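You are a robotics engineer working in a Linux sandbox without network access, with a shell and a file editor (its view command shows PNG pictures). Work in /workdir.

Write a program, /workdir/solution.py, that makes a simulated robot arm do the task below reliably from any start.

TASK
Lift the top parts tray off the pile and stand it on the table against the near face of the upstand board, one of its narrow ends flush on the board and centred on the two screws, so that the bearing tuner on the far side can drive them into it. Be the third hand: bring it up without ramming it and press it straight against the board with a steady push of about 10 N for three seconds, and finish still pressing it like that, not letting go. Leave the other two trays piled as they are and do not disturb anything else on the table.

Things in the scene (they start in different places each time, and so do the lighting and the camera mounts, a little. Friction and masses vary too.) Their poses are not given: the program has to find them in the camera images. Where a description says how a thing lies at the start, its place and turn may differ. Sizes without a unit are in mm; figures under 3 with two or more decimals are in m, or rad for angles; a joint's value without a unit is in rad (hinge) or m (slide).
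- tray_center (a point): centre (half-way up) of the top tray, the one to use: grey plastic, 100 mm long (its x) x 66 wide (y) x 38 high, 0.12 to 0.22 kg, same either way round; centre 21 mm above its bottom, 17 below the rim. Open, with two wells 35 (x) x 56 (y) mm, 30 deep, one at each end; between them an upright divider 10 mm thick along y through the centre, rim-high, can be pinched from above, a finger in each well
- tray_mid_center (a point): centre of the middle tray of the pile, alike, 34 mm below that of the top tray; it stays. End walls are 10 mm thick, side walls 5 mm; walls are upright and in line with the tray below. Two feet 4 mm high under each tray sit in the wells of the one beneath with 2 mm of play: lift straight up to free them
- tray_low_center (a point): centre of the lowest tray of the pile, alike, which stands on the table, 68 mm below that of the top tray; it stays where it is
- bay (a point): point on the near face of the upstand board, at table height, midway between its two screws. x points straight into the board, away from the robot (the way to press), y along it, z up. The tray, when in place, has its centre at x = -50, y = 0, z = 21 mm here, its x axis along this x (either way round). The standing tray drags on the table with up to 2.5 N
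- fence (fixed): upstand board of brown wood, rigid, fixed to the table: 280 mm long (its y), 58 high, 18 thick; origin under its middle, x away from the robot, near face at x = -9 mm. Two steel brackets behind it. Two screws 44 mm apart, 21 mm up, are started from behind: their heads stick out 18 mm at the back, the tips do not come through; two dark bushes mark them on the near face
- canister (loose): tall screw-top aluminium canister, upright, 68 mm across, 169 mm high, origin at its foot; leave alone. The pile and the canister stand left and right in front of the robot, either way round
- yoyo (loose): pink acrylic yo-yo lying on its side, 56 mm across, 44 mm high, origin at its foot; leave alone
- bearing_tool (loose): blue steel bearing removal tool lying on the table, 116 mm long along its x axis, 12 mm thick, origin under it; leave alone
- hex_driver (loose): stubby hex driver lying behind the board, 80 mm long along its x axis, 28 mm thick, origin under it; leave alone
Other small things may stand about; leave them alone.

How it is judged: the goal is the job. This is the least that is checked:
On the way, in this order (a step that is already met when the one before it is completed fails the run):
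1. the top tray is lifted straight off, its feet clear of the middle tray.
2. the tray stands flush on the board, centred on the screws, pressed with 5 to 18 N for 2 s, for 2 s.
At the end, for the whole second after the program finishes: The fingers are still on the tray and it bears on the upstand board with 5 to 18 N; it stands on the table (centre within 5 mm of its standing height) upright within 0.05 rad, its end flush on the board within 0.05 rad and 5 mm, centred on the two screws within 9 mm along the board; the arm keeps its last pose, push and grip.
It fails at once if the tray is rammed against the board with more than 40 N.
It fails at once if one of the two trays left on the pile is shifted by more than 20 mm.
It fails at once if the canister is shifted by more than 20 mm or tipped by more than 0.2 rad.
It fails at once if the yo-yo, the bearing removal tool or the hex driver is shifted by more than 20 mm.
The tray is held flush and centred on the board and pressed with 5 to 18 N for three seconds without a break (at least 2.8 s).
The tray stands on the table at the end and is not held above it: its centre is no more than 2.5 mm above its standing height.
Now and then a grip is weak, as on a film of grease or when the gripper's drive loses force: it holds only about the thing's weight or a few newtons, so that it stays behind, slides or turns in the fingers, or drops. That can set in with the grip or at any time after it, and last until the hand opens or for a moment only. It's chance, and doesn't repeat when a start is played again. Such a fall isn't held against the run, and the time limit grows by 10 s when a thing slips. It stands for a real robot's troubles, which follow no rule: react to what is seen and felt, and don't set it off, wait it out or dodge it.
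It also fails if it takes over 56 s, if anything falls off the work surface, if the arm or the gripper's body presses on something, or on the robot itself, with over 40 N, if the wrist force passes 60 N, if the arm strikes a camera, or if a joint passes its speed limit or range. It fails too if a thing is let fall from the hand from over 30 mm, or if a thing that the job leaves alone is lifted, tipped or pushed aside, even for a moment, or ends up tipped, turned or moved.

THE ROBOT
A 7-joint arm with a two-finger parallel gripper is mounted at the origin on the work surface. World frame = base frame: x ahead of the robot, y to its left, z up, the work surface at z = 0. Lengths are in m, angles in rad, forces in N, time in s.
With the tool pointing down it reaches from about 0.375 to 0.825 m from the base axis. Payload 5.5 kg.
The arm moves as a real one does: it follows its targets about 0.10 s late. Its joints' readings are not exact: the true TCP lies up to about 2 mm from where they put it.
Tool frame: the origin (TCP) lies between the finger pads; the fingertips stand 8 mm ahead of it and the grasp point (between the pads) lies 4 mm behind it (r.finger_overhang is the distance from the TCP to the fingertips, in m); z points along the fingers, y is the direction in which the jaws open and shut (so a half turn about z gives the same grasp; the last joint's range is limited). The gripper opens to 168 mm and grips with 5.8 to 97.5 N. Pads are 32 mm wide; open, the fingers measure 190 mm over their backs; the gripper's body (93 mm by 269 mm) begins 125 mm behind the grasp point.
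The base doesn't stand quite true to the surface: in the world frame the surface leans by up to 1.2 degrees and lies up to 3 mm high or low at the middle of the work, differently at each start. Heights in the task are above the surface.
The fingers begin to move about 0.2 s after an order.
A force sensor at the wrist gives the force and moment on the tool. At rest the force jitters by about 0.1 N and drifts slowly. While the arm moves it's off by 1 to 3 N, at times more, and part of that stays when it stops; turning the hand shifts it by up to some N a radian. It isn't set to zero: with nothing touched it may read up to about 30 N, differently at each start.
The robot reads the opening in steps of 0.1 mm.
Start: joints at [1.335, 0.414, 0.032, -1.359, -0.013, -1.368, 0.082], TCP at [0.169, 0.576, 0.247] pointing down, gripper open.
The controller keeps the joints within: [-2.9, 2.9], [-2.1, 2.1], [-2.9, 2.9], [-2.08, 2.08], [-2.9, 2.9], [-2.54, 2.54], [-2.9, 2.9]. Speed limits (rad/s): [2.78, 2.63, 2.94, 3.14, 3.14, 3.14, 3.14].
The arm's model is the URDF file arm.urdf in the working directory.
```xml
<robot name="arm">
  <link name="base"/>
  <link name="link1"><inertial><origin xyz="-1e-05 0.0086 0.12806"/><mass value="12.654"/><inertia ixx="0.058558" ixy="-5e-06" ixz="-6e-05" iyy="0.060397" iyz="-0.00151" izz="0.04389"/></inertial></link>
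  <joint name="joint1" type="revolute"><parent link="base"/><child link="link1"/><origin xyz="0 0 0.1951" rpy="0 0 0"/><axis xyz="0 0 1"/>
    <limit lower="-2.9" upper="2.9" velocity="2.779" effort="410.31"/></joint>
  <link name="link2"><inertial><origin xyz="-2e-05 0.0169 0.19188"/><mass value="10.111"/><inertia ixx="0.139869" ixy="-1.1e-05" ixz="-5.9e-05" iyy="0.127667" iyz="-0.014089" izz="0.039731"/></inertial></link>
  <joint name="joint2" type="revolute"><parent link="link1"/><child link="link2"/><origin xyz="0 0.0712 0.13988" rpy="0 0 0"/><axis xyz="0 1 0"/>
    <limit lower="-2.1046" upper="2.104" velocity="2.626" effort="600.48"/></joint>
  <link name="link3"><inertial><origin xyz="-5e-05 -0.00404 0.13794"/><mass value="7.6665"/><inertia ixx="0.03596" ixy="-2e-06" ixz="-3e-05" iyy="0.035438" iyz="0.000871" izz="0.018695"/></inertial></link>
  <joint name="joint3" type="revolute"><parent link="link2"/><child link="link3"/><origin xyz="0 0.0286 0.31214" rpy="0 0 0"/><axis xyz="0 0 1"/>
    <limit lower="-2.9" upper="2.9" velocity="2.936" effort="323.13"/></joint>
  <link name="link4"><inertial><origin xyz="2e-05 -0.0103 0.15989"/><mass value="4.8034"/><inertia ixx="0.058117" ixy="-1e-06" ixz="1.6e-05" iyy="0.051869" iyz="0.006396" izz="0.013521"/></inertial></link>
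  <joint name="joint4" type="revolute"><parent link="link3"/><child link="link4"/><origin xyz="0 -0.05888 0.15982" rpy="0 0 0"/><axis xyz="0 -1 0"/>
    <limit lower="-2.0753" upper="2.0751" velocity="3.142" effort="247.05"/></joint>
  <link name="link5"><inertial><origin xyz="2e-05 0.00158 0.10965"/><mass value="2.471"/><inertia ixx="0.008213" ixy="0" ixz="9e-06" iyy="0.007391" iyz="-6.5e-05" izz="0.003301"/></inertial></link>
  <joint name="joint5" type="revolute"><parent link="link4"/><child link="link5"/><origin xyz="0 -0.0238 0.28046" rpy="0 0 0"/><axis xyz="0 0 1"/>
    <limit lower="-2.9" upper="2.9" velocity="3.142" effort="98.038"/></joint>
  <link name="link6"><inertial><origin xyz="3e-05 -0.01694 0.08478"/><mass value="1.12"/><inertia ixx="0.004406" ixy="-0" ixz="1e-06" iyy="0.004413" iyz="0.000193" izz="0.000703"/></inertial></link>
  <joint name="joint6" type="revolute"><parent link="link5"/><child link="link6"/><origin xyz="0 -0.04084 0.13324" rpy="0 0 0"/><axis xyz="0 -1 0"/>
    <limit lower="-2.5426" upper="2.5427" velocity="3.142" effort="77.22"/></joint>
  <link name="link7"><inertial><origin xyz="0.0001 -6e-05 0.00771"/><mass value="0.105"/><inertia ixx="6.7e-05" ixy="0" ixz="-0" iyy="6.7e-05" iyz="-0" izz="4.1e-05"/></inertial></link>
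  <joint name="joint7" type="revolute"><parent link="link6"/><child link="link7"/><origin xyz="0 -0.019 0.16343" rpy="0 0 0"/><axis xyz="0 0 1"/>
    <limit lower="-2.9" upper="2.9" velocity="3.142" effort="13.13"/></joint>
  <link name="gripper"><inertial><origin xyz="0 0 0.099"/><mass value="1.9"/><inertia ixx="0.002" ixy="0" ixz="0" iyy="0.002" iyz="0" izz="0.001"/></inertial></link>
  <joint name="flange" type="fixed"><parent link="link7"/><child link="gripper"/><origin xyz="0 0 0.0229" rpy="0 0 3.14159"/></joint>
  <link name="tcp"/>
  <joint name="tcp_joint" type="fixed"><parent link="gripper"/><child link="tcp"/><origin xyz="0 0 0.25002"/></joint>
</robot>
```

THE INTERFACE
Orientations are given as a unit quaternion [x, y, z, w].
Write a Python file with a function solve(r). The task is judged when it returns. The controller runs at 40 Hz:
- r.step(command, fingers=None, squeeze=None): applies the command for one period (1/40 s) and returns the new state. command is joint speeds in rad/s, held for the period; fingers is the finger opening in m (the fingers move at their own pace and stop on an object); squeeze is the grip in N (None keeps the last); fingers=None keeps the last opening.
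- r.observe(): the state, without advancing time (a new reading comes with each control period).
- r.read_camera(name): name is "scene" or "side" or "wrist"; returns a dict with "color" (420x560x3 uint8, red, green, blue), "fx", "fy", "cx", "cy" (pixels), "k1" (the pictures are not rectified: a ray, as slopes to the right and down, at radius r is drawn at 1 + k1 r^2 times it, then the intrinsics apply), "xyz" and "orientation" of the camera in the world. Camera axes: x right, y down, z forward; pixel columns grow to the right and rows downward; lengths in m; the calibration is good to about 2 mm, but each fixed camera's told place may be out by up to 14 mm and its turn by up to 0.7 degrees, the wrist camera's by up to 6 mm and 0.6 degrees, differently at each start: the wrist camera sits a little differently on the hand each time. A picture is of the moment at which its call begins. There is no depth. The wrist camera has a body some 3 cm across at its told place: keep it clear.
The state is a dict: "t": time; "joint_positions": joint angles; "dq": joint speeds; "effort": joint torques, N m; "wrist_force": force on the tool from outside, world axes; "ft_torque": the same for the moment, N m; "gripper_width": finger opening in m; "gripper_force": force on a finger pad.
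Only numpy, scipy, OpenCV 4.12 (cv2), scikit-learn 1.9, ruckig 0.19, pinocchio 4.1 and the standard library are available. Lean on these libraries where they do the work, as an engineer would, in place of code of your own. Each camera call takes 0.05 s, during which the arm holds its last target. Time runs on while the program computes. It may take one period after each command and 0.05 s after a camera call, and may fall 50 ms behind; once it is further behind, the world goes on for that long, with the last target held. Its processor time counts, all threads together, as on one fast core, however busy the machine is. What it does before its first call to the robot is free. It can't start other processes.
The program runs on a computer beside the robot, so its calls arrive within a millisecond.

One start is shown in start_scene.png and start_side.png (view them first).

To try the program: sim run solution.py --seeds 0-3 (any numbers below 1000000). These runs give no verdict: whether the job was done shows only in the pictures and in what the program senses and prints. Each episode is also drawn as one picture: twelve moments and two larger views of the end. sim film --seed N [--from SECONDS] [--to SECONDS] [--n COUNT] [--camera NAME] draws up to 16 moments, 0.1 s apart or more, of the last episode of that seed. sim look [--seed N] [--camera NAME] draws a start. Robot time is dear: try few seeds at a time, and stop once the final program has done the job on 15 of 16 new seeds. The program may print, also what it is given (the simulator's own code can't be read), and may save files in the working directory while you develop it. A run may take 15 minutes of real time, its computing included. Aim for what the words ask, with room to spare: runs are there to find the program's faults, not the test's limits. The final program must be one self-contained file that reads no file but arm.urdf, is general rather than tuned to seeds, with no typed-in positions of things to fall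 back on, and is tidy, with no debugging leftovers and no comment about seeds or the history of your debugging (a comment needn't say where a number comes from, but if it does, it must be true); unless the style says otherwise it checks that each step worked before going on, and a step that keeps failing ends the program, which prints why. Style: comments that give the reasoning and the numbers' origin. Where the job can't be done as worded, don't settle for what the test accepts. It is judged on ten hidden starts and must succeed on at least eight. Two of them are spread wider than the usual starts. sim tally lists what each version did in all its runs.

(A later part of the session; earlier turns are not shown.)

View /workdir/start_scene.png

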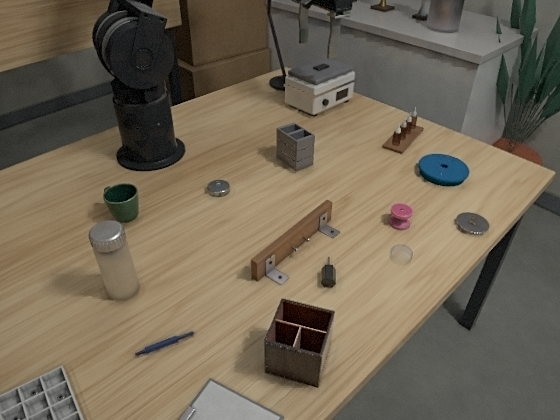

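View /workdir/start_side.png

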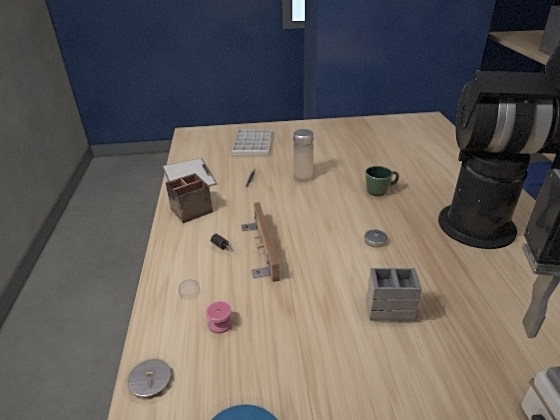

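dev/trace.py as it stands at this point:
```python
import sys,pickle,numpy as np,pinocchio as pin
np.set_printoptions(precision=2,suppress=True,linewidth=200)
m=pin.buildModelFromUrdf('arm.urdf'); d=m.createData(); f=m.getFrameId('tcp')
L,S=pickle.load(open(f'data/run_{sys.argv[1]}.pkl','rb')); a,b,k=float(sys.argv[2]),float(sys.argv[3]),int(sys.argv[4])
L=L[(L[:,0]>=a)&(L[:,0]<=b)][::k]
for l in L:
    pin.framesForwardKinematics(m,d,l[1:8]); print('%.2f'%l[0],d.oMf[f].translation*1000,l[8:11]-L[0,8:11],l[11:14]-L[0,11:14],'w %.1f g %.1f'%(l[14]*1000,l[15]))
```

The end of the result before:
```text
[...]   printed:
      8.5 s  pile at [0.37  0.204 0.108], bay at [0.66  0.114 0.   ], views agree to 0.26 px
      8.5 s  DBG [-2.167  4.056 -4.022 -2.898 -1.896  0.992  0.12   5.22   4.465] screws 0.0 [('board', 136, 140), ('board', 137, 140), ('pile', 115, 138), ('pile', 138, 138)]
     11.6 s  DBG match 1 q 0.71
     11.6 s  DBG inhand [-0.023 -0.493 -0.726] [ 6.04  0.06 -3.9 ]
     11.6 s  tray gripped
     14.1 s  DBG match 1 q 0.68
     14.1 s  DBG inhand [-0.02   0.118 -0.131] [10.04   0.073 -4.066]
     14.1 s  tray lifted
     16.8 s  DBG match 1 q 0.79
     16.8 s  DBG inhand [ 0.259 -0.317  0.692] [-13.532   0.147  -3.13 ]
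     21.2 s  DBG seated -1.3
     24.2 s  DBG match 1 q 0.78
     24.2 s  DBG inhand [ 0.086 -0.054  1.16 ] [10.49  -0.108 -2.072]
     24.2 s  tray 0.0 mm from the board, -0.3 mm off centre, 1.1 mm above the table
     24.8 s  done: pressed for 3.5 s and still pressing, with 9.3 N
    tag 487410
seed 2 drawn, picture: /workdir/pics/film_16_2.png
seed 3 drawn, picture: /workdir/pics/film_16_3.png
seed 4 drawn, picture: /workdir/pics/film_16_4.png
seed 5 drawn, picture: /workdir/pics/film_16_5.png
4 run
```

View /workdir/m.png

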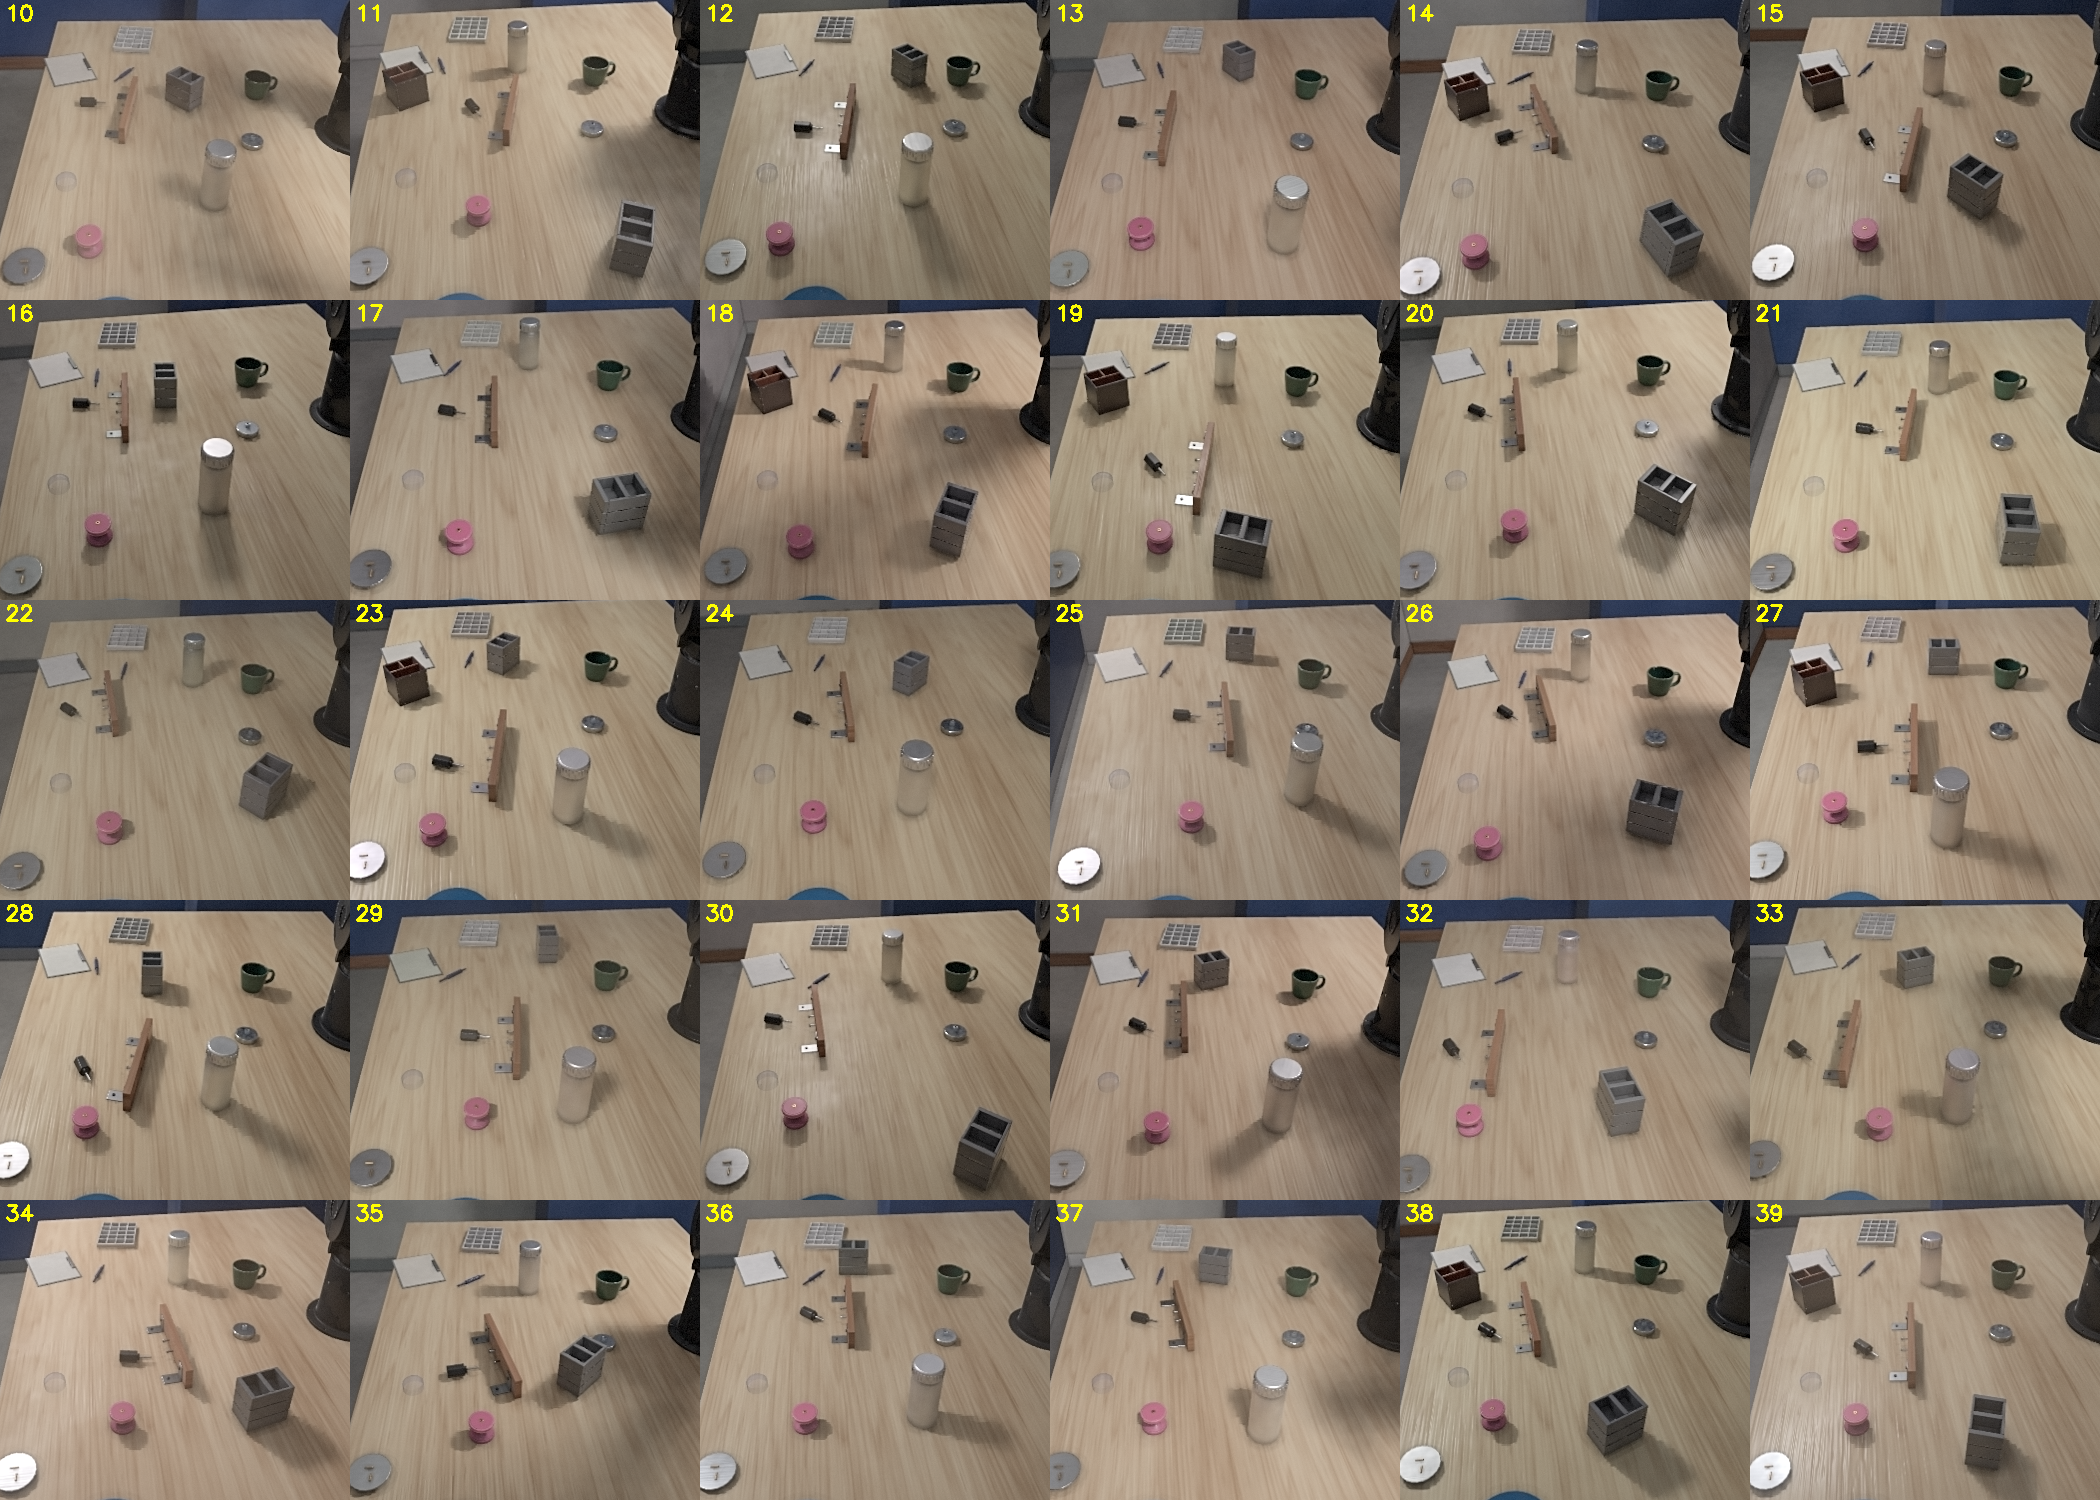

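```bash
cd /workdir; ls -t data | head -5; python3 dev/trace.py 247111 11.5 14 4;  python3 dev/trace.py 247111 17.5 24 4; python3 - <<'E'
import pickle,glob,os,cv2,numpy as np
rows=[]
for f in sorted(glob.glob('data/run_*'),key=os.path.getmtime)[-4:]:
    L,S=pickle.load(open(f,'rb')); w=[s for s in S if s['name']=='wrist' and s['w']<0.015][:4]; print(f,[round(s['t'],1) for s in w])
    rows.append(np.hstack([cv2.resize(s['color'][170:320,190:420,::-1],None,fx=2.2,fy=2.2,interpolation=cv2.INTER_CUBIC) for s in w]))
cv2.imwrite('m.png',np.vstack(rows))
E
```

View /workdir/m.png

```text
run_247111.pkl
run_749084.pkl
run_487410.pkl
run_682276.pkl
run_244774.pkl
11.51 [ 453.67 -201.8    88.98] [0. 0. 0.] [0. 0. 0.] w 9.9 g 40.0
11.66 [ 453.67 -201.8    88.99] [-0.1   0.01  0.1 ] [ 0.01  0.01 -0.  ] w 9.9 g 40.0
11.76 [ 453.67 -201.78   88.98] [ 0.09  0.07 -0.14] [ 0.    0.   -0.01] w 9.9 g 40.0
11.86 [ 453.69 -201.76   88.96] [ 0.79  0.06 -4.7 ] [-0.08 -0.26 -0.02] w 9.9 g 21.9
11.96 [ 453.68 -201.79   88.98] [ 0.63  0.13 -5.04] [-0.15 -0.31 -0.02] w 9.9 g 16.0
12.06 [ 453.65 -201.79   88.97] [ 0.61 -0.06 -5.27] [-0.15 -0.31 -0.02] w 9.9 g 15.9
12.16 [ 453.64 -201.78   88.99] [ 1.72 -0.23 -5.25] [-0.25 -0.56 -0.03] w 9.9 g 15.9
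12.26 [ 452.66 -201.42   89.5 ] [ 1.61 -0.7  -8.2 ] [-0.39 -0.61 -0.03] w 9.9 g 15.9
12.36 [ 452.04 -201.19   90.62] [ 1.33  0.12 -8.05] [-0.37 -0.55 -0.04] w 9.9 g 15.9
12.46 [ 452.64 -201.4    92.26] [ 1.65 -0.54 -8.41] [-0.38 -0.59 -0.03] w 9.8 g 40.0
12.56 [ 453.28 -201.62   93.65] [ 1.37 -0.32 -8.51] [-0.39 -0.6  -0.03] w 9.8 g 40.0
12.66 [ 453.45 -201.65   94.63] [ 1.28 -0.53 -8.32] [-0.39 -0.6  -0.03] w 9.8 g 40.0
12.76 [ 453.57 -201.68   95.35] [ 1.25 -0.52 -8.24] [-0.39 -0.6  -0.03] w 9.8 g 40.0
12.86 [ 453.59 -201.68   95.78] [ 1.1  -0.24 -8.5 ] [-0.39 -0.6  -0.02] w 9.8 g 40.0
12.96 [ 453.63 -201.71   95.97] [ 1.51 -0.39 -8.6 ] [-0.39 -0.6  -0.03] w 9.8 g 40.0
13.06 [ 453.59 -201.69   95.99] [ 1.21 -0.39 -8.61] [-0.39 -0.59 -0.02] w 9.8 g 40.0
13.16 [ 453.59 -201.67   95.99] [ 0.88 -0.24 -8.69] [-0.38 -0.59 -0.02] w 9.8 g 40.0
13.26 [ 453.61 -201.7    96.  ] [ 1.11 -0.25 -8.43] [-0.39 -0.6  -0.03] w 9.8 g 40.0
13.36 [ 453.47 -201.64   96.16] [ 1.34 -0.41 -8.88] [-0.39 -0.62 -0.02] w 9.8 g 40.0
13.46 [ 452.94 -201.45   98.14] [ 1.12 -0.56 -9.22] [-0.38 -0.58 -0.02] w 9.8 g 40.0
13.56 [ 453.12 -201.51  103.51] [ 1.25  0.1  -8.95] [-0.39 -0.58 -0.03] w 9.8 g 40.0
13.66 [ 454.17 -201.85  109.88] [ 1.8  -0.26 -7.81] [-0.4  -0.6  -0.03] w 9.8 g 40.0
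13.76 [ 454.74 -202.02  113.16] [ 1.61 -0.55 -8.28] [-0.4  -0.62 -0.03] w 9.8 g 40.0
13.86 [ 454.35 -201.86  113.32] [ 1.51 -0.5  -9.32] [-0.38 -0.57 -0.03] w 9.8 g 40.0
13.96 [ 454.3  -201.87  113.31] [ 1.71  0.04 -8.87] [-0.39 -0.59 -0.03] w 9.8 g 40.0
17.51 [579.68  29.7   36.42] [0. 0. 0.] [0. 0. 0.] w 9.8 g 40.0
17.61 [581.77  29.38  32.6 ] [ 0.25 -0.14  1.28] [0.   0.01 0.  ] w 9.8 g 40.0
17.71 [583.08  29.19  30.13] [-0.1  -0.63  0.11] [-0.    0.01  0.01] w 9.8 g 40.0
17.81 [583.86  29.15  29.19] [-0.42  0.09  0.68] [-0.04  0.    0.01] w 9.8 g 40.0
17.91 [584.17  29.33  29.2 ] [-0.74  0.12  1.11] [0.01 0.02 0.  ] w 9.8 g 40.0
18.01 [584.22  29.38  29.22] [-0.68  0.15  0.75] [-0.    0.02  0.  ] w 9.8 g 40.0
18.11 [584.24  29.38  29.23] [-0.61  0.24  0.7 ] [0.   0.02 0.  ] w 9.8 g 40.0
18.21 [584.26  29.4   29.24] [-0.57  0.09  0.84] [0.   0.02 0.01] w 9.8 g 40.0
18.31 [584.25  29.43  29.24] [-0.38  0.36  1.08] [-0.    0.03  0.  ] w 9.8 g 40.0
18.41 [584.28  29.43  29.24] [-0.27  0.4   1.16] [0.   0.03 0.01] w 9.8 g 40.0
18.51 [584.56  29.5   29.37] [-0.4   0.6   0.28] [0.   0.04 0.01] w 9.8 g 40.0
18.61 [585.35  29.59  29.75] [-0.73  0.18  0.53] [-0.    0.02  0.  ] w 9.8 g 40.0
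18.71 [586.21  29.56  30.08] [-0.3   0.39  1.  ] [0.01 0.03 0.01] w 9.8 g 40.0
18.81 [586.74  29.36  29.92] [-0.3   0.28  0.86] [-0.    0.03  0.01] w 9.8 g 40.0
18.91 [587.19  29.2   29.63] [-0.29  0.3   0.4 ] [-0.01  0.04 -0.  ] w 9.8 g 40.0
19.01 [587.67  29.11  29.44] [-1.19  0.58  0.87] [0.02 0.25 0.03] w 9.8 g 40.0
19.11 [587.71  29.03  29.29] [-1.53  0.9   0.91] [0.14 0.36 0.05] w 9.8 g 40.0
19.21 [587.68  29.    29.23] [-1.55  1.    0.89] [0.09 0.25 0.04] w 9.8 g 40.0
19.31 [587.69  28.92  29.1 ] [-1.98  0.89  1.08] [0.13 0.43 0.06] w 9.8 g 40.0
19.41 [587.7   28.81  28.84] [-2.15  0.78  0.69] [0.14 0.48 0.06] w 9.8 g 40.0
19.51 [587.65  28.74  28.61] [-1.31  0.65  0.72] [0.06 0.29 0.03] w 9.8 g 40.0
19.61 [587.72  28.71  28.42] [-4.08  1.02  1.47] [0.25 1.   0.12] w 9.8 g 40.0
19.71 [587.69  28.7   28.16] [-2.54  0.56  1.23] [0.16 0.56 0.07] w 9.8 g 40.0
19.81 [587.66  28.65  28.05] [-1.73  0.8   0.79] [0.11 0.35 0.05] w 9.8 g 40.0
19.91 [587.69  28.65  27.96] [-2.59  0.57  0.94] [0.13 0.6  0.06] w 9.8 g 40.0
20.01 [587.69  28.6   27.69] [-2.42  0.66  0.82] [0.17 0.53 0.07] w 9.8 g 40.0
20.11 [587.65  28.55  27.47] [-2.08  0.58  0.63] [0.1  0.43 0.05] w 9.8 g 40.0
20.21 [587.68  28.54  27.23] [-3.23  0.83  1.02] [0.14 0.73 0.08] w 9.8 g 40.0
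20.31 [587.7   28.55  27.09] [-2.63  0.42  3.69] [0.15 0.66 0.07] w 9.8 g 40.0
20.41 [587.7   28.53  27.04] [-1.94  0.34  5.02] [0.16 0.51 0.08] w 9.8 g 40.0
20.51 [587.78  28.55  26.97] [-5.79 -0.    7.74] [0.09 1.54 0.13] w 9.8 g 40.0
20.61 [587.85  28.51  26.87] [-11.82  -0.55  17.13] [0.1  3.31 0.24] w 9.9 g 40.1
20.71 [587.85  28.51  26.85] [-13.12   1.23  18.38] [0.64 3.66 0.27] w 9.9 g 40.1
20.81 [587.86  28.49  26.85] [-13.39   1.26  18.42] [0.68 3.67 0.27] w 9.9 g 40.1
20.91 [587.86  28.49  26.88] [-13.34   1.27  18.47] [0.68 3.67 0.27] w 9.9 g 40.1
21.01 [587.87  28.51  26.86] [-13.15   1.35  18.48] [0.68 3.67 0.27] w 9.9 g 40.1
21.11 [587.86  28.51  26.86] [-13.25   1.45  18.32] [0.68 3.67 0.27] w 9.9 g 40.1
21.21 [587.86  28.54  26.85] [-13.32   1.28  18.56] [0.69 3.68 0.27] w 9.9 g 40.1
21.31 [587.87  28.51  26.87] [-13.31   1.27  18.39] [0.69 3.67 0.27] w 9.9 g 40.1
21.41 [587.86  28.5   26.87] [-13.26   1.15  18.39] [0.68 3.67 0.28] w 9.9 g 40.1
21.51 [587.85  28.49  26.86] [-13.31   1.41  18.25] [0.69 3.66 0.27] w 9.9 g 40.1
21.61 [587.84  28.48  26.87] [-13.23   1.43  18.2 ] [0.69 3.67 0.28] w 9.9 g 40.1
21.71 [587.87  28.52  26.87] [-12.94   1.48  18.4 ] [0.68 3.67 0.27] w 9.9 g 40.1
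21.81 [587.87  28.53  26.87] [-13.36   1.6   18.25] [0.69 3.67 0.26] w 9.9 g 40.1
21.91 [587.87  28.51  26.87] [-13.29   1.3   18.12] [0.69 3.66 0.28] w 9.9 g 40.1
22.01 [587.85  28.49  26.87] [-13.15   1.27  18.46] [0.69 3.67 0.27] w 9.9 g 40.1
22.11 [587.85  28.5   26.86] [-13.37   1.43  18.27] [0.69 3.67 0.27] w 9.9 g 40.1
22.21 [587.85  28.49  26.86] [-13.09   1.36  18.38] [0.68 3.67 0.27] w 9.9 g 40.1
22.31 [587.86  28.51  26.86] [-13.08   1.42  18.44] [0.69 3.67 0.27] w 9.9 g 40.1
22.41 [587.86  28.5   26.86] [-13.27   1.07  18.41] [0.69 3.67 0.27] w 9.9 g 40.1
22.51 [587.85  28.51  26.86] [-13.32   1.3   18.58] [0.68 3.67 0.27] w 9.9 g 40.1
22.61 [587.84  28.49  26.9 ] [-12.84   1.45   9.41] [0.67 3.55 0.26] w 9.9 g 40.0
22.71 [587.87  28.52  26.9 ] [-12.84   1.4    9.5 ] [0.67 3.55 0.25] w 9.9 g 40.0
22.81 [587.83  28.52  26.89] [-12.63   1.46   9.34] [0.66 3.54 0.26] w 9.9 g 40.0
22.91 [587.87  28.51  26.92] [-12.93   1.37   9.4 ] [0.67 3.55 0.26] w 9.9 g 40.0
23.01 [587.86  28.59  26.94] [-12.45   0.8    3.34] [0.31 3.48 0.27] w 9.9 g 40.0
23.11 [587.86  28.54  26.94] [-12.41   0.56   2.68] [0.33 3.49 0.26] w 9.9 g 40.0
23.21 [587.88  28.57  26.97] [-12.33   1.01   2.64] [0.34 3.48 0.27] w 9.9 g 40.0
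23.31 [587.85  28.56  26.94] [-12.3    0.88   2.83] [0.34 3.49 0.27] w 9.9 g 40.0
23.41 [587.85  28.57  26.94] [-10.48   1.15   4.21] [0.38 2.99 0.27] w 9.9 g 40.0
23.51 [587.86  28.58  26.94] [-10.64   1.09   4.27] [0.38 2.98 0.26] w 9.9 g 40.0
23.61 [587.86  28.57  26.94] [-10.53   1.11   4.2 ] [0.37 2.98 0.27] w 9.9 g 40.0
23.71 [587.85  28.58  26.95] [-10.82   0.94   4.15] [0.38 2.99 0.27] w 9.9 g 40.0
23.81 [587.86  28.59  26.95] [-10.86   0.88   4.39] [0.37 2.99 0.27] w 9.9 g 40.0
23.91 [587.86  28.58  26.95] [-10.61   1.02   4.34] [0.38 2.99 0.26] w 9.9 g 40.0
data/run_682276.pkl [11.6, 12.8, 16.4, 22.3]
data/run_487410.pkl [11.6, 14.1, 16.8, 24.2]
data/run_749084.pkl [11.7, 14.1, 17.0, 24.9]
data/run_247111.pkl [11.6, 14.0, 16.8, 25.5]
```

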